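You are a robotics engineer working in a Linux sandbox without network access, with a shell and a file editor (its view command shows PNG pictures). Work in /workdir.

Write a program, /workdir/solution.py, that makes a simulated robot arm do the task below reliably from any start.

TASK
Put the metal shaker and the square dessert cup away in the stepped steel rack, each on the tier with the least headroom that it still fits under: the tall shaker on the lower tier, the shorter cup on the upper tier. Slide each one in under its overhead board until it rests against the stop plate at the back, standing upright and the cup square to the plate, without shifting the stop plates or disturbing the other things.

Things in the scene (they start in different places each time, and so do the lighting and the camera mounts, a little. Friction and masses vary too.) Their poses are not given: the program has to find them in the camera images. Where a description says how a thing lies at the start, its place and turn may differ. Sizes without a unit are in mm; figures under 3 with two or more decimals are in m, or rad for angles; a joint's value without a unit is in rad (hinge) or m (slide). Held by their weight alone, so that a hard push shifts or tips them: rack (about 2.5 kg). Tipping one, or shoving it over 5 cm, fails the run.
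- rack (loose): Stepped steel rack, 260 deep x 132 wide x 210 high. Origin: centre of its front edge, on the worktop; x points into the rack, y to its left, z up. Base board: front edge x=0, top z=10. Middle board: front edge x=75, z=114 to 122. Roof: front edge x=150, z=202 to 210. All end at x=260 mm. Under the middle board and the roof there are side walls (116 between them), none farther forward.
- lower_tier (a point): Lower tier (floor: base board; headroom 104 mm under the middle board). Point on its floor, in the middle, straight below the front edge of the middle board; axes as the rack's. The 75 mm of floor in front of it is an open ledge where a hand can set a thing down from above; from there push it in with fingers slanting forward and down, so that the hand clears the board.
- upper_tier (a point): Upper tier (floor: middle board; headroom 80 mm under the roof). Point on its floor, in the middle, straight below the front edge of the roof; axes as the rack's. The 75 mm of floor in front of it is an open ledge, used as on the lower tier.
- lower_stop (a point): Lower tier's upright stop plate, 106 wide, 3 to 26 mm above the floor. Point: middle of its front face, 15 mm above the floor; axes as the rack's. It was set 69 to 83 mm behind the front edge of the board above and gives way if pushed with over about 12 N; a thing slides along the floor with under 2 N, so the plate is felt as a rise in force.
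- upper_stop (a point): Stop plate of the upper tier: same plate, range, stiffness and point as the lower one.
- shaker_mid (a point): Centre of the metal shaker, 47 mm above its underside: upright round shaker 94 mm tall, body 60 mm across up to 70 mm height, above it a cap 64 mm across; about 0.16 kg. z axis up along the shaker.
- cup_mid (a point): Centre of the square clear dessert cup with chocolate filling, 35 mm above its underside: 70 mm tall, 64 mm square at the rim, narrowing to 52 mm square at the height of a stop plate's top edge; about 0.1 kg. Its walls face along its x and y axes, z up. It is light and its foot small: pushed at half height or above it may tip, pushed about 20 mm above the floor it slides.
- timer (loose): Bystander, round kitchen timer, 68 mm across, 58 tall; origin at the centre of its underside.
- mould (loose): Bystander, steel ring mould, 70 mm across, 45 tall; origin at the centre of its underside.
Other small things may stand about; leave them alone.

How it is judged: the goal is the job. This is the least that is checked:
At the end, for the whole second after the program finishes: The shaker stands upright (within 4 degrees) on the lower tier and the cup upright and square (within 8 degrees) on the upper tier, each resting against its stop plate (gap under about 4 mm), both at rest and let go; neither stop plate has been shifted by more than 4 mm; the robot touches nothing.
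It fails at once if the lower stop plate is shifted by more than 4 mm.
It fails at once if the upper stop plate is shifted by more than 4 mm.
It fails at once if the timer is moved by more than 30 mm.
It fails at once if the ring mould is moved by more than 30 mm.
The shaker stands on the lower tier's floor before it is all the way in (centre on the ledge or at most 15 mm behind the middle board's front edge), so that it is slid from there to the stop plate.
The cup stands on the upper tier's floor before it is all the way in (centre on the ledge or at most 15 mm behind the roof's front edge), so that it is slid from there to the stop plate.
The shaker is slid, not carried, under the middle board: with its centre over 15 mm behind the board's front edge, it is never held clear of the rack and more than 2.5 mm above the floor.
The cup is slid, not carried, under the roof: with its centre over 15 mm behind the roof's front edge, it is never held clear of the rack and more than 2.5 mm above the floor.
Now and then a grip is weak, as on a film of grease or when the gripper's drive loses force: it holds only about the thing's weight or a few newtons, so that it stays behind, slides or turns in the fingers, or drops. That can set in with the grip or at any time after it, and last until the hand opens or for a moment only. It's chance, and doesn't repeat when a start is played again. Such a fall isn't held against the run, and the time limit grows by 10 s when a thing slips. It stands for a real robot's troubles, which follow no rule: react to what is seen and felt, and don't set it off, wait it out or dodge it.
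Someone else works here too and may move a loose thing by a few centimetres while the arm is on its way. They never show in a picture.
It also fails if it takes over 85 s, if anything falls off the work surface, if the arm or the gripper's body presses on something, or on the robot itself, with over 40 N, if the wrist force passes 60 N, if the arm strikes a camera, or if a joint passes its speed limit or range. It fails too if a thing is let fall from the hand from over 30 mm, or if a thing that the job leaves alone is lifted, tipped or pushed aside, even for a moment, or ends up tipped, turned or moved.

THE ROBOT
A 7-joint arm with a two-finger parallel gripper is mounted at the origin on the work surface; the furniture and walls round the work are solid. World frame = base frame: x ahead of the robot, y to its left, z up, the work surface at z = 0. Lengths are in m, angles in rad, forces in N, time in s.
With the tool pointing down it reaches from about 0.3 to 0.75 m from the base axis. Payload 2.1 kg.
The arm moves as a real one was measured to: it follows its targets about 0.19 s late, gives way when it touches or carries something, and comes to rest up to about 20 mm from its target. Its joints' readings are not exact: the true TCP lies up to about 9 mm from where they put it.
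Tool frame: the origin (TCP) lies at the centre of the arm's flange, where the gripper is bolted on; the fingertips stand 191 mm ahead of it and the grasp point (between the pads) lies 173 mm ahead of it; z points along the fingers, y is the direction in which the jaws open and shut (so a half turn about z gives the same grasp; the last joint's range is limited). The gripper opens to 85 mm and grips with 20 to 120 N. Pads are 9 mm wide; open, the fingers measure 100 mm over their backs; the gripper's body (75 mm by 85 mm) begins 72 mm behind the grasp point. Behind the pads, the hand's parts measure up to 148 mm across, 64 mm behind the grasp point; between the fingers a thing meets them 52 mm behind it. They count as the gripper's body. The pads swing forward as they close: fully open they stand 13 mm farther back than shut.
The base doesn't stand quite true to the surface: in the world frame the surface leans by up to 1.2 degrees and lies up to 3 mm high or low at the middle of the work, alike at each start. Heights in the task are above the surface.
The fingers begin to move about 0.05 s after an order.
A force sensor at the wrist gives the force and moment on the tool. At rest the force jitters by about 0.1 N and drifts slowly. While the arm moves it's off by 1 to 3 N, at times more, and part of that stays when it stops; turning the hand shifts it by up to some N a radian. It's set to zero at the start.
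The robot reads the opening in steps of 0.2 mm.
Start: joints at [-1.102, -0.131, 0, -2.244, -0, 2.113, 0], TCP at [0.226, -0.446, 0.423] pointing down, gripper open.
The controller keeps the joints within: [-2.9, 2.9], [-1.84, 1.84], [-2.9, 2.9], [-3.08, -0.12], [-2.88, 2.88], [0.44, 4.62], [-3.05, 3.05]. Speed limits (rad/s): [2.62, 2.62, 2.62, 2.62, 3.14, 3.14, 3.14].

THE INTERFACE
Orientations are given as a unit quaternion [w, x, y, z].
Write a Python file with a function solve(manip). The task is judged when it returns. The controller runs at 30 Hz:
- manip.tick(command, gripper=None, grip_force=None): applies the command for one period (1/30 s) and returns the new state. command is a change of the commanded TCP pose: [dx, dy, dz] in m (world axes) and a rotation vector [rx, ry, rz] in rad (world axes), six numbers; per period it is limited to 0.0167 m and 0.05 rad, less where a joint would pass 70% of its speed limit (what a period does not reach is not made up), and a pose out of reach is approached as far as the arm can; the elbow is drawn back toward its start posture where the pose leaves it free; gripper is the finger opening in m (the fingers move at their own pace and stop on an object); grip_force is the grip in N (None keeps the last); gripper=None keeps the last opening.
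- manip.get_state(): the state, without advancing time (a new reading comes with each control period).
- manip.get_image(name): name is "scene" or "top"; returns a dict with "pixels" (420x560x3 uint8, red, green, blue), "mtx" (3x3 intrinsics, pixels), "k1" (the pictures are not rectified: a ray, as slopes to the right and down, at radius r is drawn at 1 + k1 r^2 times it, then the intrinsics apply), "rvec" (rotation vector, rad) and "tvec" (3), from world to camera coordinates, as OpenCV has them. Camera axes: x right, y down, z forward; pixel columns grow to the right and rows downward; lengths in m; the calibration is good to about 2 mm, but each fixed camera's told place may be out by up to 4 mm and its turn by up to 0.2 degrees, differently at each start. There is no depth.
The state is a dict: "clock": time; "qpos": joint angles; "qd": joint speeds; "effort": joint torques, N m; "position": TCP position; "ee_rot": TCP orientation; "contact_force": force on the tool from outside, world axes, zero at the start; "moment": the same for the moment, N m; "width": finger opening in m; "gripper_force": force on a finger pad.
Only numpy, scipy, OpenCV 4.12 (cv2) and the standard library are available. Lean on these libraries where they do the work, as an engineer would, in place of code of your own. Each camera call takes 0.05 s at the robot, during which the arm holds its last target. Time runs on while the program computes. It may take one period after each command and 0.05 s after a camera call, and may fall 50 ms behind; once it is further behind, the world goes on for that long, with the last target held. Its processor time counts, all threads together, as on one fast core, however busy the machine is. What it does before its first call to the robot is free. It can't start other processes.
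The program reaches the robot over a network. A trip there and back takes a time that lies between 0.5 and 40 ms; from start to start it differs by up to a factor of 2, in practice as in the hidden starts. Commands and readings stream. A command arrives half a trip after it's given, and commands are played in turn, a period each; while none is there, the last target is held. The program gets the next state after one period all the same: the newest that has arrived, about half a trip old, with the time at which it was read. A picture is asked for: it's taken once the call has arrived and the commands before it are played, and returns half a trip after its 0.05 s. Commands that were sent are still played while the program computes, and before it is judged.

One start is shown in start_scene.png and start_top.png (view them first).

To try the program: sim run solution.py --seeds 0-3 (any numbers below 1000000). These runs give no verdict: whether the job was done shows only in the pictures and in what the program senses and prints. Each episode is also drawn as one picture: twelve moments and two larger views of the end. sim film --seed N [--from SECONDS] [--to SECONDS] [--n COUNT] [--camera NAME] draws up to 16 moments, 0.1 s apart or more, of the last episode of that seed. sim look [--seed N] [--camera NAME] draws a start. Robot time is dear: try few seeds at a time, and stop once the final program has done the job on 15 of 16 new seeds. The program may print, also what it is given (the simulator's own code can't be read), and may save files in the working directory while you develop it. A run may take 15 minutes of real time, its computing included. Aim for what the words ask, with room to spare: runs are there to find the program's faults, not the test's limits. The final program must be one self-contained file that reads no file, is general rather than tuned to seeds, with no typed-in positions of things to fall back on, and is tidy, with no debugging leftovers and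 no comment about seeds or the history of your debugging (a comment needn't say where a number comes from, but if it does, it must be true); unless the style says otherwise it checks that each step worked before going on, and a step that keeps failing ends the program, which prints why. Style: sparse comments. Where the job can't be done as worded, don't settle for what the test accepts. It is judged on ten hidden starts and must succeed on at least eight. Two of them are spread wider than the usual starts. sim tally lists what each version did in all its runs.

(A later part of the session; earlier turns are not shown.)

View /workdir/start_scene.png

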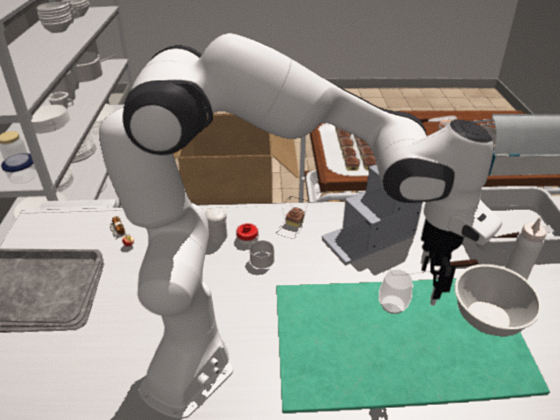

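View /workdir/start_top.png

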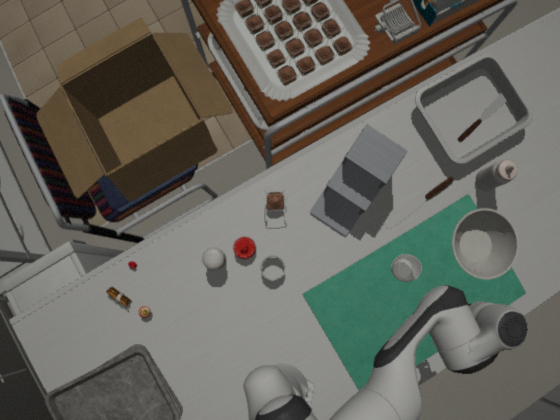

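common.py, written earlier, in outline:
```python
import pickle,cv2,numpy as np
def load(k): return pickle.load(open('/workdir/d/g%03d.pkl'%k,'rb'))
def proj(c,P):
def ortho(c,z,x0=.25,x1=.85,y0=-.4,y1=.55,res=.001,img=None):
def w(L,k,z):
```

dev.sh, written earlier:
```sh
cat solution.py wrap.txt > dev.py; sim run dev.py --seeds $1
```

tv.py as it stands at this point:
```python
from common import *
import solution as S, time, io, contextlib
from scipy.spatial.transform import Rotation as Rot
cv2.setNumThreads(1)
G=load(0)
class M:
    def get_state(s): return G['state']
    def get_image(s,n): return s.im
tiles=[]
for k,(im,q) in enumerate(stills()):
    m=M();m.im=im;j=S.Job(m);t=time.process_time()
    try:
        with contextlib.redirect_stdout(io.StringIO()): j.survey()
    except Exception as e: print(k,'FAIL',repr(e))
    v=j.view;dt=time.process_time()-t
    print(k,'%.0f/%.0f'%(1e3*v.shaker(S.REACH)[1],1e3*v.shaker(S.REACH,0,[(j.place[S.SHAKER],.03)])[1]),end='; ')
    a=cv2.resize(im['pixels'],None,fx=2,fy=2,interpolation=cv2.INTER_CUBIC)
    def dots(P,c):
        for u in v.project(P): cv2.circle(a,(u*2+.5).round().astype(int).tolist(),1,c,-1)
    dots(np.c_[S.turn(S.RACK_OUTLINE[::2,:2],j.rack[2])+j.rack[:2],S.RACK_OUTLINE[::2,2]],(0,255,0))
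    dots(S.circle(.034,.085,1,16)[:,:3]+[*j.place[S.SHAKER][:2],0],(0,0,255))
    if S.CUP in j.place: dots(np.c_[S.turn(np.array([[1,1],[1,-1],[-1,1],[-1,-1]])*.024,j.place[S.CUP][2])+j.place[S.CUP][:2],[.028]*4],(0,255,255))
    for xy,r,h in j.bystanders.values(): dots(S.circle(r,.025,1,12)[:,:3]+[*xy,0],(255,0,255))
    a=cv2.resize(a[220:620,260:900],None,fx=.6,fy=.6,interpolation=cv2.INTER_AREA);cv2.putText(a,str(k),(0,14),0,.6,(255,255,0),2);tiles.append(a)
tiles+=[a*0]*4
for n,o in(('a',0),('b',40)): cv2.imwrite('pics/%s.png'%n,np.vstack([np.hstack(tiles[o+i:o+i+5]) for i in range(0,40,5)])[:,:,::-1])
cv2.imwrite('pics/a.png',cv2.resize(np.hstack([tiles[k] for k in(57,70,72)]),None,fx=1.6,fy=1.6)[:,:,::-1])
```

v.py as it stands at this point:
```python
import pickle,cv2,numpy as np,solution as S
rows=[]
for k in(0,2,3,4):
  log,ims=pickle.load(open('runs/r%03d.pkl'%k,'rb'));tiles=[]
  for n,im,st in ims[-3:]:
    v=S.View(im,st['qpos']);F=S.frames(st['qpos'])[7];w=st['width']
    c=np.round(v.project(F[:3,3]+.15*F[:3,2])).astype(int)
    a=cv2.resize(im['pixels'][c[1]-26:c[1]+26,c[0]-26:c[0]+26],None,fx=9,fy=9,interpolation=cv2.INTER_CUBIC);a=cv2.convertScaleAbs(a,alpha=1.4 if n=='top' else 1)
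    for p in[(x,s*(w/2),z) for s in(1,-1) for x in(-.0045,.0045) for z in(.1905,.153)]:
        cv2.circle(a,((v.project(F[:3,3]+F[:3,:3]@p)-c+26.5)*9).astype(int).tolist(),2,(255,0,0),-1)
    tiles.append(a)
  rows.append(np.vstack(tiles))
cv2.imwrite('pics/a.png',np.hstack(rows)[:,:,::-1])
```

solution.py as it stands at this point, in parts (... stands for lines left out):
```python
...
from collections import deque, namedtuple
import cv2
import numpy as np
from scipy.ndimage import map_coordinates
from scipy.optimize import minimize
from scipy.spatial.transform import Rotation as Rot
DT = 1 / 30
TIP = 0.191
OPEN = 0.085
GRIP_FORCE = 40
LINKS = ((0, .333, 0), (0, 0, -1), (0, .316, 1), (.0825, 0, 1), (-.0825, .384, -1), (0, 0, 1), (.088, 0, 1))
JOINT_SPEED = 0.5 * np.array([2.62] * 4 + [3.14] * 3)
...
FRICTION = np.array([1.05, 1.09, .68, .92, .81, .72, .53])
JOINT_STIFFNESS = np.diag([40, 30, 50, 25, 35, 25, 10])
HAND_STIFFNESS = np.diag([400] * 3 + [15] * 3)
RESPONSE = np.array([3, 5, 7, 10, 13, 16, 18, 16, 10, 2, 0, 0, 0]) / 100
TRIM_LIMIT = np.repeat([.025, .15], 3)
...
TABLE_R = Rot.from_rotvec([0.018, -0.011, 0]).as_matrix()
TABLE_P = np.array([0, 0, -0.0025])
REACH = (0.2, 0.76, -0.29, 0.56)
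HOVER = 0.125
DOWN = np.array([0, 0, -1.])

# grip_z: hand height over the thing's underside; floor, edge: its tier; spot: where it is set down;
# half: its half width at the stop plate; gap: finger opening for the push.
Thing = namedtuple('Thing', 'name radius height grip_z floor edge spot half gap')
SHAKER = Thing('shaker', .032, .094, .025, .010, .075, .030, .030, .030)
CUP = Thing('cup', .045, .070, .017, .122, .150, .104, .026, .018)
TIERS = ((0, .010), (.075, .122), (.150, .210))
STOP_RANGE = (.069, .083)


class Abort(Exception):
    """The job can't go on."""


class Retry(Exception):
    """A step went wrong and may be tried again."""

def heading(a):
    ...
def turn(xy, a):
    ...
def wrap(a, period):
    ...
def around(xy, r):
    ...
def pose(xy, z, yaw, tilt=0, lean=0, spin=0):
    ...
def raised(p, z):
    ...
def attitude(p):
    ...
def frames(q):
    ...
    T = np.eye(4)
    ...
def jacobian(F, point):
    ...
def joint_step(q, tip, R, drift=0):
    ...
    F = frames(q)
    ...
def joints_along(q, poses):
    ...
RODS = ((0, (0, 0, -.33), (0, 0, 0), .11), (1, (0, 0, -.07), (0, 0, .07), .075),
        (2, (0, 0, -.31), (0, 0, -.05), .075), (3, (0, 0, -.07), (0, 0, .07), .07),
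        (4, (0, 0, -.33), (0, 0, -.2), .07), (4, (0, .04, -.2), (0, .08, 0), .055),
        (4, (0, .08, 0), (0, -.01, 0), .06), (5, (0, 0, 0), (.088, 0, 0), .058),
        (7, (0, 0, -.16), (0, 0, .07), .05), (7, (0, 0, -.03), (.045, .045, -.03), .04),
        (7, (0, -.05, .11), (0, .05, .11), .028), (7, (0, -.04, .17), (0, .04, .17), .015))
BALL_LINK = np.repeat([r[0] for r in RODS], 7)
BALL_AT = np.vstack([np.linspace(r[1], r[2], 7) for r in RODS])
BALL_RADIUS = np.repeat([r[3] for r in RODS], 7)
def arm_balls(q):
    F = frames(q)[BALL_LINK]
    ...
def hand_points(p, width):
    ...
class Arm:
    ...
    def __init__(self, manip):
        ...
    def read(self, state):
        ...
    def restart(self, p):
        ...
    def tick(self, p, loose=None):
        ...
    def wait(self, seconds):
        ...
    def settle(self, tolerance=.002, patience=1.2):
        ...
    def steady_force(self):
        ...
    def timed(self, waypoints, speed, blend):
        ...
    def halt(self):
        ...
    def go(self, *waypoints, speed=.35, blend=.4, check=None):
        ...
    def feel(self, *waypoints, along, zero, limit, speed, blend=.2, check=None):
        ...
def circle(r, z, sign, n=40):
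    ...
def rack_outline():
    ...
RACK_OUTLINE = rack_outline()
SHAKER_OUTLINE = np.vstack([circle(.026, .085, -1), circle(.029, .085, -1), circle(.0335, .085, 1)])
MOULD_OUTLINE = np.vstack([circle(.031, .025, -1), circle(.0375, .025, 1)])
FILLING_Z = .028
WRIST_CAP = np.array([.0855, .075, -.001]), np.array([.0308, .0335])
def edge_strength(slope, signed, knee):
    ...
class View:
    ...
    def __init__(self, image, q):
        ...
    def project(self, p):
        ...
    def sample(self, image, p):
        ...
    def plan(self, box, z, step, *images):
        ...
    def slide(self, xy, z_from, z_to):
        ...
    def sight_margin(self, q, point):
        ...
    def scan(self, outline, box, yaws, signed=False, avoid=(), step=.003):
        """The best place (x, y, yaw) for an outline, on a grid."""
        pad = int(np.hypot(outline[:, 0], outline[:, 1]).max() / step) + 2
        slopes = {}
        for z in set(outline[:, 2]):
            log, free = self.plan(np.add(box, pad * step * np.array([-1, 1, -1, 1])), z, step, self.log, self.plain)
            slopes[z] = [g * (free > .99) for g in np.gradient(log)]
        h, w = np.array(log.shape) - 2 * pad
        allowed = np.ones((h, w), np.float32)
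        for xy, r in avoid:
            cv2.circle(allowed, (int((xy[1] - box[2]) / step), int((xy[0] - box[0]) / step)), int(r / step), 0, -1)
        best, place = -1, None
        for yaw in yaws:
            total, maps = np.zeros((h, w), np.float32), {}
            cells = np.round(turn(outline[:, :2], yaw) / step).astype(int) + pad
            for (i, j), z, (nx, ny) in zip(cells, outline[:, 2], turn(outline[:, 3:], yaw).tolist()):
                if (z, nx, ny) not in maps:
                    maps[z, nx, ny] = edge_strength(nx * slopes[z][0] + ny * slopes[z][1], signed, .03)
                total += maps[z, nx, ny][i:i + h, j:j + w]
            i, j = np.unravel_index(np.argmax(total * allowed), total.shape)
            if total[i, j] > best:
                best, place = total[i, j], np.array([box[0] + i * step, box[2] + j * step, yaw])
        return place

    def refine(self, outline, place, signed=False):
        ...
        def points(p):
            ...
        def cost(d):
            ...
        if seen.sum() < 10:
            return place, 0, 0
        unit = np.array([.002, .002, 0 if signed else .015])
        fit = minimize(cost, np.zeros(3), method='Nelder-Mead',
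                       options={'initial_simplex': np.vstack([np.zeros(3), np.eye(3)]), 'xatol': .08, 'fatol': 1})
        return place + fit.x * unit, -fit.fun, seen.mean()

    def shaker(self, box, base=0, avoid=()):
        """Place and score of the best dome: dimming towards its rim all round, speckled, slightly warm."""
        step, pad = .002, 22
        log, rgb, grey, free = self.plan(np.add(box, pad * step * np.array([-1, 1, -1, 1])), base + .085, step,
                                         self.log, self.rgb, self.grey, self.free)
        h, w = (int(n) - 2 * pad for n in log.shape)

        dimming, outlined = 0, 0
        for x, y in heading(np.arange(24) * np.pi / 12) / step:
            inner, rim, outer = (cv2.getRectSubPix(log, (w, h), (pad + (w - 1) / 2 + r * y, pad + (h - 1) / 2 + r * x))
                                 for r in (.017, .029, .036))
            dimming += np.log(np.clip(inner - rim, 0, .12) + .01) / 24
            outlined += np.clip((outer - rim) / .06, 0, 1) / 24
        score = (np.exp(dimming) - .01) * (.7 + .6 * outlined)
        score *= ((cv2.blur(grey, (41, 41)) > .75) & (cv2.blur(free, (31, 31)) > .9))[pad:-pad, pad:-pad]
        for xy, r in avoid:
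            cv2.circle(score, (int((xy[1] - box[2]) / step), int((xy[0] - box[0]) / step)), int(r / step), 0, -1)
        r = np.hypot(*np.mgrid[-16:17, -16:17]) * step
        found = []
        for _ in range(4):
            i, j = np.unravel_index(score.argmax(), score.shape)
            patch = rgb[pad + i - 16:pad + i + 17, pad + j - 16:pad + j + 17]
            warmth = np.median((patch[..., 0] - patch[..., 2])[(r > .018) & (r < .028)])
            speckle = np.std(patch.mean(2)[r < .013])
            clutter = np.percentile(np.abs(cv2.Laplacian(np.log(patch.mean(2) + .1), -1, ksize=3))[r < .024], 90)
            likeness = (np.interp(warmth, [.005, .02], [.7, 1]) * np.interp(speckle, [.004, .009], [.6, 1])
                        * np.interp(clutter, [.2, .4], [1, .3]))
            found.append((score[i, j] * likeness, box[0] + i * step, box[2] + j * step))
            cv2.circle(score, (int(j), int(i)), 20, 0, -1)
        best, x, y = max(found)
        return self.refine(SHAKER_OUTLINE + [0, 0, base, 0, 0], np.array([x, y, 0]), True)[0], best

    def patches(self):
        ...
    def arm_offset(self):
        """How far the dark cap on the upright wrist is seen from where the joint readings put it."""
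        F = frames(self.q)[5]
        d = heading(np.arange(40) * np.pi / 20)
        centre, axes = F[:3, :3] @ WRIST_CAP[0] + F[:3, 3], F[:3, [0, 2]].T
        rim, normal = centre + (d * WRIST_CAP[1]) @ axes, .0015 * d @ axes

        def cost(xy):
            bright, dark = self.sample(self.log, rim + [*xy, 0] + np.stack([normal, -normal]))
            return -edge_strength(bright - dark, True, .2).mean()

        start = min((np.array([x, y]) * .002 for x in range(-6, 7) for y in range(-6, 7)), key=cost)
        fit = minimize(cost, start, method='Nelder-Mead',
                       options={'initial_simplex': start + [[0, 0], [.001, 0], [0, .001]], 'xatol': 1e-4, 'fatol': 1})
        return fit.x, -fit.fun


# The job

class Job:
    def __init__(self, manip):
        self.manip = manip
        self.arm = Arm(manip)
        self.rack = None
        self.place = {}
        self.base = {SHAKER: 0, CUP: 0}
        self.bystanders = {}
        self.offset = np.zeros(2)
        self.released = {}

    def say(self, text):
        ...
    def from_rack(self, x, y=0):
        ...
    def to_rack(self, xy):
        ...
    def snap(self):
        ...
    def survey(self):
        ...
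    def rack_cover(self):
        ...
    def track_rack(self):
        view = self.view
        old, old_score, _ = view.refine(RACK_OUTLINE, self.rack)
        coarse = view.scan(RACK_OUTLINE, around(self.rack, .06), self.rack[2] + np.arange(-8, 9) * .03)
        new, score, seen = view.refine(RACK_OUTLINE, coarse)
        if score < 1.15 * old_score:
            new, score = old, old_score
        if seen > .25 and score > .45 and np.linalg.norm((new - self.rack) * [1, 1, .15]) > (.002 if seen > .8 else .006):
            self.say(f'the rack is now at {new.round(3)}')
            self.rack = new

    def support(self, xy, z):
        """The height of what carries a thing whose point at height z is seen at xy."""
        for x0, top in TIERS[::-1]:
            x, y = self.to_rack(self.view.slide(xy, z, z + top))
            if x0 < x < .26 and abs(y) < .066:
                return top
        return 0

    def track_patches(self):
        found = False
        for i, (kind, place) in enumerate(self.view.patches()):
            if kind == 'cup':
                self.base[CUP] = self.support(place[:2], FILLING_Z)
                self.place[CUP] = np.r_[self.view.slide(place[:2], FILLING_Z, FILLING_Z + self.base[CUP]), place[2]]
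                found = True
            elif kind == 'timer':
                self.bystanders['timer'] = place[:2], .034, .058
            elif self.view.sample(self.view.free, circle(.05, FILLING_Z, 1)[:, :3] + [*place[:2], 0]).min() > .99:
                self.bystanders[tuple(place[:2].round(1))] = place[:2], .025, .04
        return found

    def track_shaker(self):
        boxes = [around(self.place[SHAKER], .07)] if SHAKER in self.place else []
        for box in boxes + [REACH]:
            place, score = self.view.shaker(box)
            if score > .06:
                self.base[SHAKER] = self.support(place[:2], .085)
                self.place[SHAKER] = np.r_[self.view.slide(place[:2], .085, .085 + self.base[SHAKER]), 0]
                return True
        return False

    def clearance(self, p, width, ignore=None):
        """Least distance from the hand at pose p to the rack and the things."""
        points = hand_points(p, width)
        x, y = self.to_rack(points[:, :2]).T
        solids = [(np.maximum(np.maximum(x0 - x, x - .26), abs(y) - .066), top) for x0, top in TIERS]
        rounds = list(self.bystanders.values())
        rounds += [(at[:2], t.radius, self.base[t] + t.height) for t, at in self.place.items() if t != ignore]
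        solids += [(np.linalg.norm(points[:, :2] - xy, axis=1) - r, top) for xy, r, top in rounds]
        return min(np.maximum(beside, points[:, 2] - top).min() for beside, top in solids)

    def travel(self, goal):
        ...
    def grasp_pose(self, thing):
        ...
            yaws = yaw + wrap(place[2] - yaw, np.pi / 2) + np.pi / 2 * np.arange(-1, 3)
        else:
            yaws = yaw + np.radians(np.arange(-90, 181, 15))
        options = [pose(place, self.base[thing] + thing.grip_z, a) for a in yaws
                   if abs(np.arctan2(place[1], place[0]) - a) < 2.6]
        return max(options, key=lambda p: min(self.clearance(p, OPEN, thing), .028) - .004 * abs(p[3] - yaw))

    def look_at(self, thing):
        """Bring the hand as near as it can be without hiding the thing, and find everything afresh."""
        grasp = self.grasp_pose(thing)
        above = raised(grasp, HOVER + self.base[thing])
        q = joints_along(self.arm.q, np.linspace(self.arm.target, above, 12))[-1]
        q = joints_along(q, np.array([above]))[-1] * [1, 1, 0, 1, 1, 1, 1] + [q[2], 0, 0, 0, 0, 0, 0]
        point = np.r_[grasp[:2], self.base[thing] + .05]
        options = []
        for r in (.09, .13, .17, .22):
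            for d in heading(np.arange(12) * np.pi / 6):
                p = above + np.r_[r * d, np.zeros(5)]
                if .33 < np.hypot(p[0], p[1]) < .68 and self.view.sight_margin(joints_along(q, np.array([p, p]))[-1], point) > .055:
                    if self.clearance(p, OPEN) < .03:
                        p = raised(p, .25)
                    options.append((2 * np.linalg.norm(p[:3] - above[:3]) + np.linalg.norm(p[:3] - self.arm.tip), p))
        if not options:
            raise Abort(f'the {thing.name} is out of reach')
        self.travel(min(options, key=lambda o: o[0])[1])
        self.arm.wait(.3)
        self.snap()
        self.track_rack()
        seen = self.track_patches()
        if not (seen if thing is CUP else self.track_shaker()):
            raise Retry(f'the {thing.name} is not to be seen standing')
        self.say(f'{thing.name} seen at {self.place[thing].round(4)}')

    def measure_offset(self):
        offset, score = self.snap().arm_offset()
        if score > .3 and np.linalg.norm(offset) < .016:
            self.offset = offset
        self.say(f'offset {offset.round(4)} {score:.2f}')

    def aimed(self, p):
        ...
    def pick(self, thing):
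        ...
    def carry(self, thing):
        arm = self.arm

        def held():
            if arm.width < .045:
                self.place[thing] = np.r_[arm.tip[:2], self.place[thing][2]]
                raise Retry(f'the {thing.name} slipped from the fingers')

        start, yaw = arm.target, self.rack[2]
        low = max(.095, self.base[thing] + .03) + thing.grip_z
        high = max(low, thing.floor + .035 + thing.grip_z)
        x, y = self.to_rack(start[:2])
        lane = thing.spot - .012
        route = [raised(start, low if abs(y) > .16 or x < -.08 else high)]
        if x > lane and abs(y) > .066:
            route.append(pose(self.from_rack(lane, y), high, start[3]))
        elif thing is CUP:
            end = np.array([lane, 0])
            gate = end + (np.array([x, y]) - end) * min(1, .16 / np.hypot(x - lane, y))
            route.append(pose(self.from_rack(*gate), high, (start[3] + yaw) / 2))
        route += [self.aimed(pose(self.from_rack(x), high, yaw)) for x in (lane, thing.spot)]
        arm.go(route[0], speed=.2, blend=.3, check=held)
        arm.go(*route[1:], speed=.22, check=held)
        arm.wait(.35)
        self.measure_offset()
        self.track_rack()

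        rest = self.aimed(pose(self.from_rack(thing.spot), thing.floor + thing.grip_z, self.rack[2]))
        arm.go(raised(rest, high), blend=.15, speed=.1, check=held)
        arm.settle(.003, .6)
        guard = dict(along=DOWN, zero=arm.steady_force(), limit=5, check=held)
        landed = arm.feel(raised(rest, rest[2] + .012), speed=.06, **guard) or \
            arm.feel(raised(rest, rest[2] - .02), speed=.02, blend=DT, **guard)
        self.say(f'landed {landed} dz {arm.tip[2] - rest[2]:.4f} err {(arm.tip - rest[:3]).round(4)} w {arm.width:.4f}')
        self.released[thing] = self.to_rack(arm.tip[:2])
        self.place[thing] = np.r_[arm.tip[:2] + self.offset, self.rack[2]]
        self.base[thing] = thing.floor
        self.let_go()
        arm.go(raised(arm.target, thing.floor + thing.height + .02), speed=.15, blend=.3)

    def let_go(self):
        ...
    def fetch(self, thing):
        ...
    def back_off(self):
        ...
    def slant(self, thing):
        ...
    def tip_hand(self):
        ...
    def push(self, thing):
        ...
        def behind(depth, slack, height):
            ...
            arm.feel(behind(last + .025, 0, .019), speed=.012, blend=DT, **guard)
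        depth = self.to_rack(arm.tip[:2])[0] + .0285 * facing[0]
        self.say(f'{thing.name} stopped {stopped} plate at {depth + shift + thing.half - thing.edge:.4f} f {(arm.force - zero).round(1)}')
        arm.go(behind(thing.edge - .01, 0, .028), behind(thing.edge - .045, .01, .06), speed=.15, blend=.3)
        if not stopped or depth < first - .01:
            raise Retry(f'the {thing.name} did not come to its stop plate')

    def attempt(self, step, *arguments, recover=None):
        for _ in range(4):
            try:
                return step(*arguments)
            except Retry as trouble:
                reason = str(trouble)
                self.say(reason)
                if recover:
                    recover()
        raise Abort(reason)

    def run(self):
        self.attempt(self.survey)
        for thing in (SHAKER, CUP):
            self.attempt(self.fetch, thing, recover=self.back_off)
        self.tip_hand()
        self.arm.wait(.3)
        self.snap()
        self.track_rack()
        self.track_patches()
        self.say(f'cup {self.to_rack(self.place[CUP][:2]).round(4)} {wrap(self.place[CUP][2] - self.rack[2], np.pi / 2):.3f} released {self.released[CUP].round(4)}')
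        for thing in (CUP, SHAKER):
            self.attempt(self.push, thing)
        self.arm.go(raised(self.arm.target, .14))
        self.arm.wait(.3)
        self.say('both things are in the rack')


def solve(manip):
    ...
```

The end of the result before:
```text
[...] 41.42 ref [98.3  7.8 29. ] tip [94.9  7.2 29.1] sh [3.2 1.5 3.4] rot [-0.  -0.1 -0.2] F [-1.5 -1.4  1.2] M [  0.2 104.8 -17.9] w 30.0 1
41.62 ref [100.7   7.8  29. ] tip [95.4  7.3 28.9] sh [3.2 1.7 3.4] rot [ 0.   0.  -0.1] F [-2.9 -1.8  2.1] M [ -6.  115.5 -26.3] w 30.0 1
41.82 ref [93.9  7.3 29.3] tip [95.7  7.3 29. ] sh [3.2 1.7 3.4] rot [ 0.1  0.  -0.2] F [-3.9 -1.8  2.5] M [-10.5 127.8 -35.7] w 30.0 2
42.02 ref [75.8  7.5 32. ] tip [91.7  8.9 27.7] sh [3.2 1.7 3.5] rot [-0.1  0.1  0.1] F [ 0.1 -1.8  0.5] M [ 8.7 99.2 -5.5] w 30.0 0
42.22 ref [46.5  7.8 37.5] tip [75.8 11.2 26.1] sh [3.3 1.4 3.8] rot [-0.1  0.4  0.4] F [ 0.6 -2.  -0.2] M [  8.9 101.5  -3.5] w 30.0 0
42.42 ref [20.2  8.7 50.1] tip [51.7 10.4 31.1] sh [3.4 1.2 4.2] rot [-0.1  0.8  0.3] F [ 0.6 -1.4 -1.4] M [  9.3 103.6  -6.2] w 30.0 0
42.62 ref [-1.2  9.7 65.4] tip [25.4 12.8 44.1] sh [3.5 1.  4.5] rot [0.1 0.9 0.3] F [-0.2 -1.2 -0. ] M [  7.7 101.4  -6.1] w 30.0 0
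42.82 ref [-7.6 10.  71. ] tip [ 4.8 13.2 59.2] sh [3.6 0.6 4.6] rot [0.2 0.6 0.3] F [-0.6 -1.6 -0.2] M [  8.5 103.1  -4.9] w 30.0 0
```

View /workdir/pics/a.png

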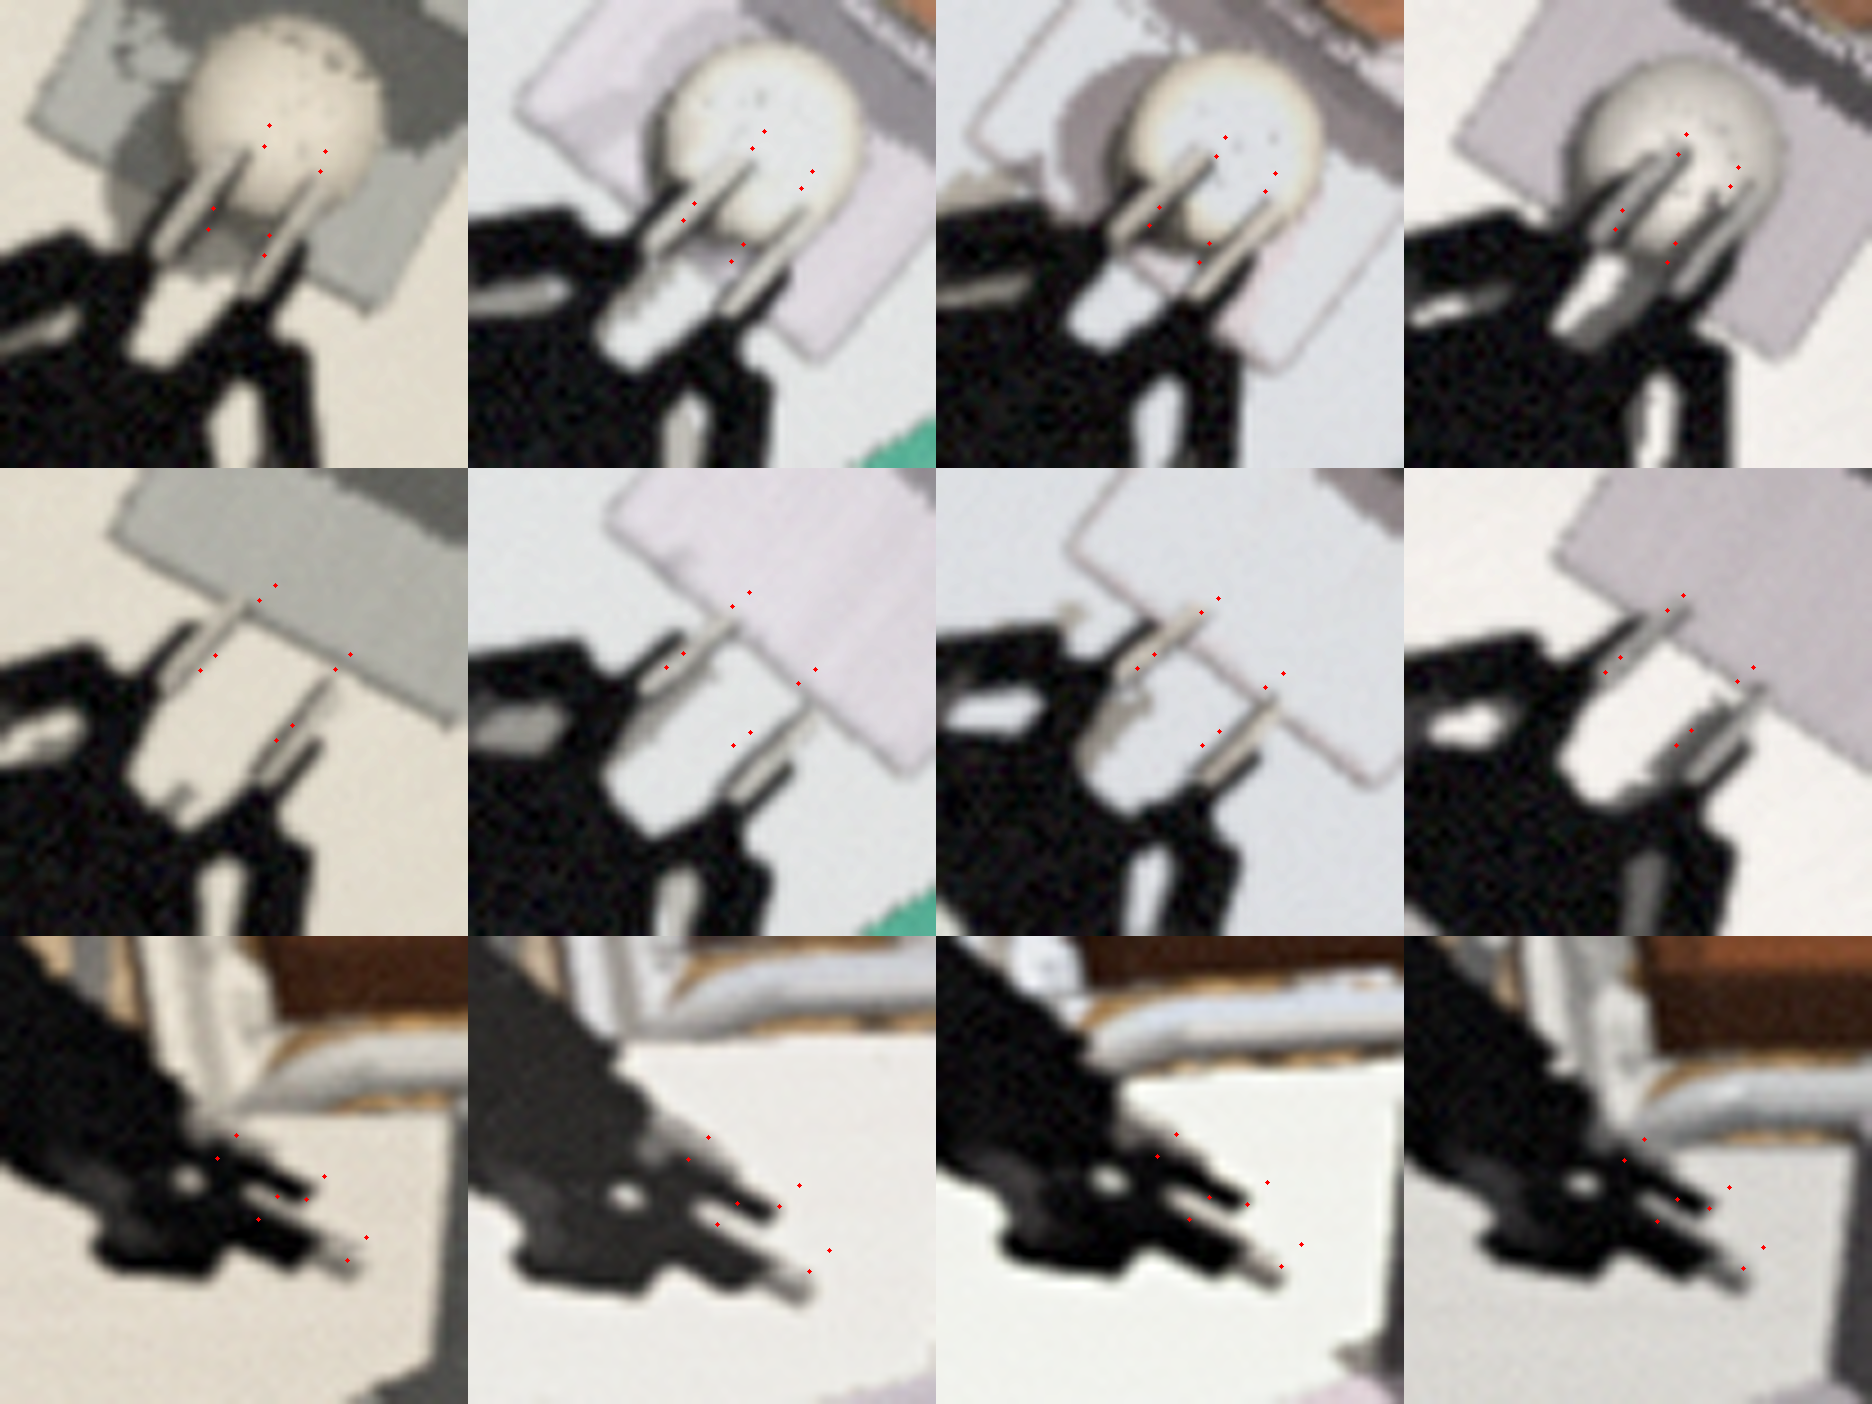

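```bash
cd /workdir; cat > v.py <<'E'
from common import *
import solution as S
from scipy.optimize import minimize
np.set_printoptions(precision=1,suppress=True,linewidth=220)
def seg(a,b,n=10): return [(np.add(a,np.subtract(b,a)*u),np.subtract(b,a)) for u in np.linspace(.1,.9,n)]
E=seg((0,-.066,.005),(0,.066,.005))+seg((.075,-.066,.122),(.075,.066,.122))+seg((.075,-.066,.122),(.15,-.066,.122))+seg((.075,.066,.122),(.15,.066,.122))+seg((.15,-.066,.21),(.15,.066,.21))+seg((.15,-.066,.21),(.26,-.066,.21))+seg((.15,.066,.21),(.26,.066,.21))+seg((0,.066,.01),(.075,.066,.01))+seg((.075,-.066,0),(.26,-.066,0))+seg((.075,.066,.02),(.075,.066,.11))+seg((.15,.066,.13),(.15,.066,.2))+seg((.26,-.066,.01),(.26,-.066,.2))
P=np.array([e[0] for e in E]);D=np.array([e[1] for e in E]);D/=np.linalg.norm(D,axis=1)[:,None]
out=[]
for k in range(16):
    o=load(k);v=S.View(o['top'][0],o['state']['qpos']);r=v.refine(S.RACK_OUTLINE,v.scan(S.RACK_OUTLINE,(.3,.7,-.35,.15),np.arange(-1.,.3,.035)))[0]
    s=S.View(o['scene'][0],o['state']['qpos']);W=np.c_[S.turn(P[:,:2],r[2])+r[:2],P[:,2]];T=np.c_[S.turn(D[:,:2],r[2]),D[:,2]]
    N=np.cross(T,W-s.eye);N/=np.linalg.norm(N,axis=1)[:,None];seen=s.sample(s.free,W)>.9
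    up=(W.mean(0)-v.eye);up/=up[2];side=np.cross([0,0,1],W.mean(0)-s.eye);side/=np.linalg.norm(side)
    def cost(d):
        a,b=s.sample(s.log,W+d[0]*up+d[1]*side+np.stack([N,-N])*.0015);return -S.edge_strength(a-b,False,.1)[seen].mean()
    g=min(((a*.001,b*.001) for a in range(-16,17) for b in range(-12,13)),key=cost);out.append(np.array(g)*1e3)
print(np.array(out).T,np.mean(out,0),np.std(out,0))
E
python3 v.py
```

```text
[[ -3. -12.  -4. -12.  -3.  -3.  -3.   1. -11.  -8.  -1.  -7.  -2.  -3.  -3.  -4.]
 [ -5.   1.   4.   7.   2.   3.   2.   2.   2.   3.  -2.   0.  -4.  -1.   0.  -5.]] [-4.9  0.6] [3.8 3.2]
```

```bash
cd /workdir; python3 - <<'E'
s=open('solution.py').read()
def rep(a,b):
    global s
    assert s.count(a)==1,a
    s=s.replace(a,b)
rep("for r in (.017, .029, .036))","for r in (.023, .029, .036))")
rep("np.clip(inner - rim, 0, .12) + .01)","np.clip(inner - rim, 0, .08) + .01)")
rep("score = (np.exp(dimming) - .01) * (.7","score = (np.exp(dimming) - .01) / .08 * (.7")
rep("clutter = np.percentile(np.abs(cv2.Laplacian(np.log(patch.mean(2) + .1), -1, ksize=3))[r < .024], 90)","clutter = np.median(np.abs(cv2.Laplacian(np.log(patch.mean(2) + .1), -1, ksize=3))[r < .024])")
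rep("[.005, .02], [.7, 1])","[.005, .02], [.55, 1])");rep("[.2, .4], [1, .3])","[.09, .16], [1, .3])")
rep("def shaker(self, box, base=0, avoid=()):","def shaker(self, box, base=0):")
rep("""        for xy, r in avoid:
            cv2.circle(score, (int((xy[1] - box[2]) / step), int((xy[0] - box[0]) / step)), int(r / step), 0, -1)
""","")
rep("""        return fit.x, -fit.fun

""","""        return fit.x, -fit.fun

    def hand_offset(self):
        \"\"\"How far along the jaws the black knuckles of the slanted hand are seen from their place, or None.\"\"\"
        F = frames(self.q)[7]
        y, z = np.meshgrid(np.arange(-.085, .086, .002), np.arange(.095, .135, .002))
        light = self.sample(self.rgb.max(2), F[:3, 3] + y[..., None] * F[:3, 1] + z[..., None] * F[:3, 2])
        dark = np.clip((np.percentile(light, 15) + .2 - light) / .12, 0, 1)
        if .25 < dark.mean() < .7:
            return np.average(y, weights=dark) * F[:2, 1]

""")
i=s.index("    def track_shaker");j=s.index("    def clearance")
s=s[:i]+'''    def track_shaker(self, widely=True):
        """Look for the shaker near its last place, then anywhere."""
        searches = [(around(self.place[SHAKER], .06), self.base[SHAKER], .5)] if SHAKER in self.place else []
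        for box, base, needed in searches + [(REACH, 0, .62)] * widely:
            place, score = self.view.shaker(box, base)
            if score > needed:
                self.base[SHAKER] = self.support(place[:2], base + .085, .085)
                self.place[SHAKER] = np.r_[self.view.slide(place[:2], base + .085, self.base[SHAKER] + .085), 0]
                return True
        return False

'''+s[j:]
rep('''    def support(self, xy, z):
        """The height of what carries a thing whose point at height z is seen at xy."""''','''    def support(self, xy, z, height):
        """The level that carries a thing whose point `height` above its foot is seen at xy, z."""''')
rep("self.view.slide(xy, z, z + top)","self.view.slide(xy, z, height + top)")
rep("self.support(place[:2], FILLING_Z)","self.support(place[:2], FILLING_Z, FILLING_Z)")
rep("""> (.002 if seen > .8 else .006):
            self.say(f'the rack is now at {new.round(3)}')
""","""> .006:
            self.say(f'the rack is now at {new.round(3)}')
            for thing in (t for t in self.place if self.base[t]):
                self.place[thing][:2] = new[:2] + turn(self.to_rack(self.place[thing][:2]), new[2])
""")
i=s.index("    def look_at");j=s.index("    def measure_offset")
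s=s[:i]+'''    def viewpoint(self, thing, tried):
        """The hand pose nearest to the thing that doesn't hide it."""
        above = raised(self.grasp_pose(thing), HOVER + self.base[thing])
        q = joints_along(self.arm.q, np.linspace(self.arm.target, above, 12))[-1]
        q = q * [1, 1, 0, 1, 1, 1, 1] + [q[2], 0, 0, 0, 0, 0, 0]
        point = np.r_[above[:2], self.base[thing] + .06]
        for r in (.09, .115, .14, .17, .21, .25):
            options = []
            for d in heading(np.arange(16) * np.pi / 8):
                p = above + np.r_[r * d, np.zeros(5)]
                if not .32 < np.hypot(p[0], p[1]) < .68 or any(np.linalg.norm(p[:2] - t) < .12 for t in tried):
                    continue
                if self.clearance(p, OPEN) < .03:
                    p = raised(p, .25)
                if self.view.sight_margin(joints_along(q, np.array([p, p]))[-1], point) > .05:
                    options.append(p)
            if options:
                return min(options, key=lambda p: np.linalg.norm(p[:2] - self.arm.tip[:2]) + 2 * p[2])
        raise Abort(f'there is no place from which to look at the {thing.name}')

    def look_at(self, thing):
        """Find everything afresh just before reaching for a thing, since it may have been moved."""
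        tried = []
        for _ in range(3):
            self.travel(self.viewpoint(thing, tried))
            tried.append(self.arm.target[:2])
            self.arm.wait(.3)
            self.snap()
            self.track_rack()
            seen = {CUP: self.track_patches(), SHAKER: self.track_shaker(widely=thing is SHAKER)}
            if seen[thing]:
                self.say(f'{thing.name} seen at {self.place[thing].round(4)} from {np.linalg.norm(tried[-1] - self.place[thing][:2]):.2f} {self.arm.target[2]:.2f} {list(seen.values())}')
                return
        raise Abort(f'the {thing.name} is not to be seen standing')

'''+s[j:]
rep("        self.released[thing] = self.to_rack(arm.tip[:2])\n","")
rep("        self.released = {}\n","")
i=s.index("    def push(");j=s.index("    def attempt")
s=s[:i]+'''    def sight_push(self):
        """See the things on their ledges and the slanted hand in the same picture."""
        self.arm.wait(.3)
        self.snap()
        self.track_rack()
        self.track_patches()
        seen, left = self.view.hand_offset(), heading(self.rack[2] + np.pi / 2)
        self.say(f'on ledges {[self.to_rack(p[:2]).round(4) for p in self.place.values()]} cup yaw {wrap(self.place[CUP][2] - self.rack[2], np.pi / 2):.3f} offset {left @ self.offset:.4f} seen {None if seen is None else round(left @ seen, 4)}')
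        if seen is not None and abs(left @ (seen - self.offset)) < .014:
            self.offset = self.offset + left * (left @ (seen - self.offset))

    def push(self, thing):
        arm = self.arm
        angles = self.slant(thing)
        facing = heading(angles[0] - self.rack[2])
        x, y = self.to_rack(self.place[thing][:2])

        def behind(depth, slack, height):
            """The hand `slack` short of touching the thing when that stands at `depth`."""
            return self.aimed(pose(self.from_rack(*([depth, y] - (STANDOFF + slack) * facing)), thing.floor + height, *angles))

        first, last = (thing.edge + s - thing.half for s in STOP_RANGE)
        arm.opening = thing.gap
        if thing is SHAKER:
            height = next((h for h in (.033, .038) if self.clearance(behind(x, .016, h), thing.gap, thing) > .008), .042)
            arm.go(behind(x, .032, .13), behind(x, .028, .065), behind(x, .016, height), speed=.2, blend=.3)
        else:
            height = PUSH_Z
            arm.go(behind(x, .034, .04), behind(x, .02, height), speed=.15, blend=.3)
        arm.settle(.002, 1)
        zero = arm.steady_force()
        guard = dict(along=np.r_[heading(self.rack[2]), 0], zero=zero, limit=6)
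        stopped = arm.feel(behind(x + .015, 0, height), behind(first - .008, 0, PUSH_Z), speed=.045, **guard) or \\
            arm.feel(behind(last + .025, 0, PUSH_Z), speed=.012, blend=DT, **guard)
        depth = self.to_rack(arm.tip[:2] + self.offset)[0] + STANDOFF * facing[0]
        self.say(f'{thing.name} stopped {stopped} plate at {depth + thing.half - thing.edge:.4f} f {(arm.force - zero).round(1)} h {height}')
        arm.go(behind(thing.edge - .01, 0, .03), behind(thing.edge - .045, .015, .06), speed=.15, blend=.3)
        if not stopped or depth < first - .012:
            raise Retry(f'the {thing.name} did not come to its stop plate')

'''+s[j:]
i=s.index("        self.arm.wait(.3)\n        self.snap()\n        self.track_rack()\n        self.track_patches()\n        self.say(f'cup {");j=s.index("        for thing in (CUP, SHAKER):")
s=s[:i]+"        self.sight_push()\n"+s[j:]
rep("STOP_RANGE = (.069, .083)\n","STOP_RANGE = (.069, .083)\nPUSH_Z = .019\nSTANDOFF = .0225  # from the slanted hand's pose to the centre of the thing it pushes\n")
open('solution.py','w').write(s)
s=open('tv.py').read()
s=s.replace(",1e3*v.shaker(S.REACH,0,[(j.place[S.SHAKER],.03)])[1])",",0)")
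open('tv.py','w').write(s)
E
OMP_NUM_THREADS=1 python3 tv.py; python3 -c "
import pickle,numpy as np,solution as S
for k in(0,2,3,4):
  log,ims=pickle.load(open('runs/r%03d.pkl'%k,'rb'))
  print([S.View(im,st['qpos']).hand_offset() for n,im,st in ims[-3:-1]])
log,ims=pickle.load(open('runs/r001.pkl','rb'))
for n,im,st in ims[3:7]: print(S.View(im,st['qpos']).shaker(S.around([.409,.154],.06)))
"; time sh dev.sh 2,6-12
```

```text
0 1135/0; 1 1054/0; 2 1217/0; 3 1219/0; 4 1282/0; 5 1098/0; 6 976/0; 7 1054/0; 8 1297/0; 9 1051/0; 10 1116/0; 11 959/0; 12 1187/0; 13 1227/0; 14 968/0; 15 1034/0; 16 1252/0; 17 1145/0; 18 1039/0; 19 990/0; 20 1164/0; 21 1124/0; 22 997/0; 23 1226/0; 24 1178/0; 25 1214/0; 26 805/0; 27 916/0; 28 1242/0; 29 1191/0; 30 899/0; 31 1070/0; 32 1042/0; 33 953/0; 34 1170/0; 35 1214/0; 36 1149/0; 37 1050/0; 38 1228/0; 39 819/0; 40 1173/0; 41 1162/0; 42 1160/0; 43 1238/0; 44 1114/0; 45 1113/0; 46 864/0; 47 1207/0; 48 803/0; 49 1065/0; 50 1116/0; 51 1069/0; 52 1246/0; 53 1017/0; 54 1200/0; 55 1125/0; 56 776/0; 57 788/0; 58 1241/0; 59 1014/0; 60 1272/0; 61 1237/0; 62 1039/0; 63 1170/0; 64 1215/0; 65 1283/0; 66 684/0; 67 793/0; 68 1274/0; 69 1115/0; 70 966/0; 71 993/0; 72 985/0; 73 1225/0; 74 1120/0; 75 1291/0; [array([0.00267675, 0.00510884]), array([0.00144985, 0.00151891])]
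[array([-0.00096649, -0.00105028]), array([-0.00291502, -0.00233987])]
[array([0.00188695, 0.00233266]), array([-0.00067692, -0.00055289])]
[array([0.0004777 , 0.00069838]), array([-0.00329101, -0.00312135])]
(array([0.42569139, 0.14563994, 0.        ]), np.float64(0.5679329404768169))
(array([0.42600294, 0.14576246, 0.        ]), np.float64(0.5798126493119128))
(array([0.42604249, 0.1457118 , 0.        ]), np.float64(0.6353630661591979))
(array([0.42591055, 0.14621259, 0.        ]), np.float64(0.5537149310112))
seed 2: ran (66.73 s, 0.55 s of it while the program computed)
  peaks (forces smoothed over 0.04 s; joint_speed as a share of its limit): {'wrist_N': 6.54, 'joint_speed': 0.42}; upsets: ['shaker was moved 19 mm at 2.8 s']
  printed:
      0.0 s: rack [ 0.439 -0.071 -0.733], shaker [0.409 0.154], cup [ 0.458  0.279 -0.561]
      3.2 s: shaker seen at [0.4258 0.1456 0.    ] from 0.11 0.12 [True, True]
      4.6 s: offset [ 0.0049 -0.0017] 0.60
      7.7 s: grip 0.0612 err [0.0002 0.0001 0.0007] clear 0.030
     10.3 s: offset [ 0.004  -0.0016] 0.60
     12.9 s: landed True dz 0.0010 err [ 0.0012 -0.0004  0.001 ] w 0.0612
     16.0 s: cup seen at [ 0.4575  0.2794 -0.5588] from 0.12 0.12 [True, True]
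     17.3 s: offset [ 0.0051 -0.0011] 0.61
     20.3 s: grip 0.0607 err [ 0.0004 -0.0003  0.0009] clear 0.111
     23.7 s: offset [ 0.004  -0.0016] 0.65
     24.3 s: landed True dz 0.0339 err [-0.001   0.0001  0.0339] w 0.0590
     28.6 s: on ledges [array([ 0.1032, -0.0006]), array([0.0272, 0.0011])] cup yaw 0.000 offset 0.0015 seen 0.001
     37.0 s: cup stopped False plate at 0.1063 f [ 0.3 -0.  -0. ] h 0.019
     38.2 s: the cup did not come to its stop plate
     45.9 s: cup stopped False plate at 0.1073 f [ 0.  -0.1 -0.5] h 0.019
     47.2 s: the cup did not come to its stop plate
     54.9 s: cup stopped False plate at 0.1076 f [ 0.2  0.  -0.1] h 0.019
     56.2 s: the cup did not come to its stop plate
     63.9 s: cup stopped False plate at 0.1079 f [ 0.1  0.2 -0.3] h 0.019
     65.2 s: the cup did not come to its stop plate
     65.2 s: giving up: the cup did not come to its stop plate
    log 8
seed 6: ran (47.42 s, 0.48 s of it while the program computed)
  peaks (forces smoothed over 0.04 s; joint_speed as a share of its limit): {'wrist_N': 6.83, 'joint_speed': 0.45}
  printed:
      0.0 s: rack [ 0.443 -0.074 -0.649], shaker [0.417 0.295], cup [ 0.511  0.188 -0.437]
      3.5 s: shaker seen at [0.4174 0.2955 0.    ] from 0.12 0.12 [True, True]
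      4.8 s: offset [ 0.0023 -0.0033] 0.57
      7.7 s: grip 0.0610 err [0.0008 0.0003 0.0013] clear 0.057
     10.9 s: offset [ 0.0017 -0.0036] 0.53
     13.4 s: landed True dz 0.0012 err [ 0.0003 -0.0004  0.0012] w 0.0610
     16.4 s: cup seen at [ 0.5111  0.1878 -0.4393] from 0.11 0.12 [True, True]
     17.7 s: offset [ 0.0018 -0.0034] 0.58
     20.5 s: grip 0.0596 err [-0.0004 -0.0004  0.    ] clear 0.036
     23.6 s: offset [ 0.0018 -0.0033] 0.59
     25.5 s: landed True dz -0.0020 err [ 0.0009 -0.0003 -0.002 ] w 0.0596
     30.1 s: on ledges [array([0.1034, 0.0025]), array([0.0267, 0.0002])] cup yaw -0.010 offset -0.0015 seen -0.0008
     36.2 s: cup stopped True plate at 0.0779 f [-3.1  1.8  2.1] h 0.019
     43.9 s: shaker stopped True plate at 0.0838 f [-3.   1.7  2.5] h 0.038
     45.9 s: both things are in the rack
    log 6
seed 7: ran (46.06 s, 0.58 s of it while the program computed)
  peaks (forces smoothed over 0.04 s; joint_speed as a share of its limit): {'wrist_N': 6.35, 'joint_speed': 0.43}
  printed:
      0.0 s: rack [ 0.496 -0.067 -0.696], shaker [0.444 0.256], cup [0.482 0.104 0.675]
      3.4 s: shaker seen at [0.444  0.2561 0.    ] from 0.12 0.12 [True, True]
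      4.7 s: offset [ 0.0026 -0.0016] 0.63
      7.6 s: grip 0.0595 err [0.0004 0.0001 0.0013] clear 0.030
     10.7 s: offset [ 0.0013 -0.0019] 0.64
     13.1 s: landed True dz 0.0013 err [ 0.0007 -0.0002  0.0013] w 0.0595
     15.8 s: cup seen at [0.4818 0.1037 0.6726] from 0.11 0.12 [True, True]
     17.1 s: offset [ 0.0014 -0.0023] 0.61
     20.0 s: grip 0.0609 err [ 0.0001 -0.0002  0.0007] clear 0.050
     22.7 s: offset [ 0.0012 -0.0015] 0.67
     24.3 s: landed True dz 0.0015 err [0.0004 0.     0.0015] w 0.0609
     28.8 s: on ledges [array([0.1034, 0.0045]), array([0.0246, 0.0035])] cup yaw 0.005 offset -0.0004 seen 0.0008
     35.4 s: cup stopped True plate at 0.0840 f [-3.5  1.4  1.4] h 0.019
     42.6 s: shaker stopped True plate at 0.0767 f [-3.2  1.8  1.4] h 0.033
     44.5 s: both things are in the rack
    log 5
seed 8: ran (46.2 s, 0.57 s of it while the program computed)
  peaks (forces smoothed over 0.04 s; joint_speed as a share of its limit): {'wrist_N': 6.22, 'joint_speed': 0.45}; upsets: ['shaker was moved 16 mm at 3.1 s']
  printed:
      0.0 s: rack [ 0.465 -0.075 -0.552], shaker [0.464 0.244], cup [0.445 0.026 0.297]
      3.3 s: shaker seen at [0.4734 0.2566 0.    ] from 0.12 0.12 [True, True]
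      4.6 s: offset [ 0.0013 -0.003 ] 0.59
      7.5 s: grip 0.0604 err [ 0.0006 -0.      0.0014] clear 0.038
     10.6 s: offset [-0.0002 -0.0031] 0.63
     13.2 s: landed True dz 0.0015 err [ 0.0014 -0.0005  0.0015] w 0.0604
     15.7 s: cup seen at [0.4447 0.0257 0.3022] from 0.12 0.12 [True, False]
     17.1 s: offset [ 0.     -0.0028] 0.58
     19.9 s: grip 0.0609 err [0.0002 0.0002 0.0007] clear 0.020
     22.7 s: offset [-0.0001 -0.003 ] 0.65
     24.6 s: landed True dz 0.0012 err [ 0.001  -0.0005  0.0012] w 0.0609
     29.1 s: on ledges [array([0.1033, 0.0031]), array([0.0314, 0.0003])] cup yaw -0.017 offset -0.0027 seen 0.0005
     35.2 s: cup stopped True plate at 0.0764 f [-3.2  1.5  1.8] h 0.019
     42.7 s: shaker stopped True plate at 0.0841 f [-3.   1.4  1.9] h 0.033
     44.7 s: both things are in the rack
    log 7
seed 9: ran (48.0 s, 0.49 s of it while the program computed)
  peaks (forces smoothed over 0.04 s; joint_speed as a share of its limit): {'wrist_N': 8.08, 'joint_speed': 0.47}; upsets: ['shaker was moved 22 mm at 3.5 s']
  printed:
      0.0 s: rack [ 0.448 -0.135 -0.582], shaker [0.475 0.246], cup [ 0.471  0.033 -0.566]
      3.9 s: shaker seen at [0.4565 0.2357 0.    ] from 0.12 0.12 [True, True]
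      5.1 s: offset [ 0.0074 -0.0014] 0.63
      8.6 s: grip 0.0590 err [-0.0001 -0.0001  0.0008] clear 0.055
     11.9 s: offset [ 0.0051 -0.0002] 0.64
     14.6 s: landed True dz 0.0010 err [ 0.0011 -0.0005  0.001 ] w 0.0590
     16.9 s: cup seen at [ 0.471   0.0333 -0.5726] from 0.14 0.12 [True, True]
     18.2 s: offset [ 0.0059 -0.0002] 0.62
     21.2 s: grip 0.0609 err [ 0.0002 -0.0003  0.0007] clear 0.037
     24.0 s: offset [ 0.0049 -0.0008] 0.66
     25.7 s: landed True dz 0.0016 err [ 0.0001 -0.0002  0.0016] w 0.0609
     30.3 s: on ledges [array([0.1047, 0.0046]), array([0.0302, 0.003 ])] cup yaw 0.016 offset 0.0020 seen 0.0082
     36.9 s: cup stopped True plate at 0.0838 f [-3.5  1.8  2.1] h 0.019
     44.4 s: shaker stopped True plate at 0.0825 f [-2.8  1.8  3. ] h 0.033
     46.4 s: both things are in the rack
    log 10
seed 10: ran (55.03 s, 0.5 s of it while the program computed)
  peaks (forces smoothed over 0.04 s; joint_speed as a share of its limit): {'wrist_N': 6.85, 'joint_speed': 0.45}
  printed:
      0.0 s: rack [ 0.461 -0.129 -0.712], shaker [0.4   0.348], cup [0.507 0.097 0.438]
      3.9 s: shaker seen at [0.4004 0.3479 0.    ] from 0.09 0.12 [True, True]
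      5.1 s: offset [ 0.0028 -0.0023] 0.57
      8.2 s: grip 0.0622 err [ 0.0001 -0.0003  0.0007] clear 0.048
      8.8 s: the shaker slipped from the fingers
     11.2 s: shaker seen at [0.4266 0.3202 0.    ] from 0.13 0.12 [True, True]
     12.4 s: offset [ 0.0029 -0.0021] 0.58
     15.2 s: grip 0.0607 err [0.0007 0.0004 0.0015] clear 0.075
     18.8 s: offset [ 0.0006 -0.0007] 0.62
     21.5 s: landed True dz 0.0013 err [ 0.0005 -0.0005  0.0013] w 0.0607
     24.3 s: cup seen at [0.5072 0.0966 0.4391] from 0.12 0.12 [True, True]
     25.7 s: offset [ 0.0013 -0.0019] 0.57
     28.5 s: grip 0.0589 err [-0.0002 -0.0003  0.0003] clear 0.051
     31.4 s: offset [ 0.0001 -0.0009] 0.67
     33.4 s: landed True dz -0.0047 err [ 0.0004  0.0001 -0.0047] w 0.0589
     38.0 s: on ledges [array([0.1018, 0.0049]), array([0.0242, 0.0041])] cup yaw -0.020 offset -0.0006 seen 0.0043
     44.0 s: cup stopped True plate at 0.0759 f [-3.5  2.   2.5] h 0.019
     51.5 s: shaker stopped True plate at 0.0819 f [-2.8  2.1  2. ] h 0.033
     53.5 s: both things are in the rack
    log 12
seed 11: ran (45.58 s, 0.41 s of it while the program computed)
  peaks (forces smoothed over 0.04 s; joint_speed as a share of its limit): {'wrist_N': 6.81, 'joint_speed': 0.45}
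  printed:
      0.0 s: rack [ 0.452 -0.143 -0.726], shaker [ 0.553 -0.022], cup [ 0.466  0.233 -0.546]
      2.4 s: shaker seen at [ 0.5526 -0.0221  0.    ] from 0.14 0.12 [True, True]
      3.7 s: offset [-0.0042 -0.0027] 0.65
      6.6 s: grip 0.0590 err [ 0.0007 -0.0005  0.0017] clear 0.041
      8.9 s: offset [-0.0049 -0.0022] 0.66
     11.6 s: landed True dz 0.0021 err [ 0.0012 -0.0007  0.0021] w 0.0589
     14.7 s: cup seen at [ 0.4662  0.2332 -0.5513] from 0.12 0.12 [True, True]
     16.0 s: offset [-0.0033 -0.0033] 0.62
     18.9 s: grip 0.0609 err [ 0.0002 -0.0005  0.0008] clear 0.025
     22.4 s: offset [-0.0049 -0.0021] 0.68
     24.2 s: landed True dz 0.0016 err [ 0.0009 -0.0002  0.0016] w 0.0609
     28.8 s: on ledges [array([0.1057, 0.0043]), array([0.0313, 0.001 ])] cup yaw 0.022 offset -0.0048 seen -0.0041
     35.6 s: cup stopped True plate at 0.0838 f [-2.9  2.1  1.2] h 0.019
     42.2 s: shaker stopped True plate at 0.0735 f [-2.8  2.   1.9] h 0.033
     44.1 s: both things are in the rack
    log 9
seed 12: ran (45.23 s, 0.38 s of it while the program computed)
  peaks (forces smoothed over 0.04 s; joint_speed as a share of its limit): {'wrist_N': 7.29, 'joint_speed': 0.45}
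  printed:
      0.0 s: rack [ 0.498 -0.114 -0.706], shaker [0.364 0.337], cup [ 0.567 -0.004  0.316]
      3.4 s: shaker seen at [0.3642 0.3369 0.    ] from 0.09 0.12 [True, True]
      4.6 s: offset [0.0033 0.0005] 0.62
      7.6 s: grip 0.0618 err [0.0006 0.0006 0.0007] clear 0.038
     11.4 s: offset [-0.0008  0.0002] 0.63
     14.3 s: landed True dz 0.0032 err [ 0.0013 -0.0004  0.0032] w 0.0607
     16.6 s: cup seen at [ 0.5666 -0.0037  0.3134] from 0.14 0.12 [True, False]
     18.0 s: offset [-0.0002  0.0002] 0.61
     20.8 s: grip 0.0610 err [ 0.     -0.0003  0.0011] clear 0.039
     23.6 s: offset [-0.0011  0.0003] 0.67
     25.2 s: landed True dz 0.0020 err [ 0.0004 -0.0001  0.002 ] w 0.0610
     29.8 s: on ledges [array([0.104 , 0.0043]), array([0.0312, 0.0006])] cup yaw 0.000 offset -0.0005 seen 0.0028
     35.0 s: cup stopped True plate at 0.0728 f [-3.5  1.6  2.4] h 0.019
     41.8 s: shaker stopped True plate at 0.0754 f [-2.7  1.8  2.1] h 0.033
     43.7 s: both things are in the rack
    log 11
seed 2 drawn, picture: /workdir/pics/film_31_2.png
seed 6 drawn, picture: /workdir/pics/film_31_6.png
seed 7 drawn, picture: /workdir/pics/film_31_7.png
seed 8 drawn, picture: /workdir/pics/film_31_8.png
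seed 9 drawn, picture: /workdir/pics/film_31_9.png
seed 10 drawn, picture: /workdir/pics/film_31_10.png
seed 11 drawn, picture: /workdir/pics/film_31_11.png
seed 12 drawn, picture: /workdir/pics/film_31_12.png
8 run

real	8m44.140s
user	0m0.075s
sys	0m0.025s
```

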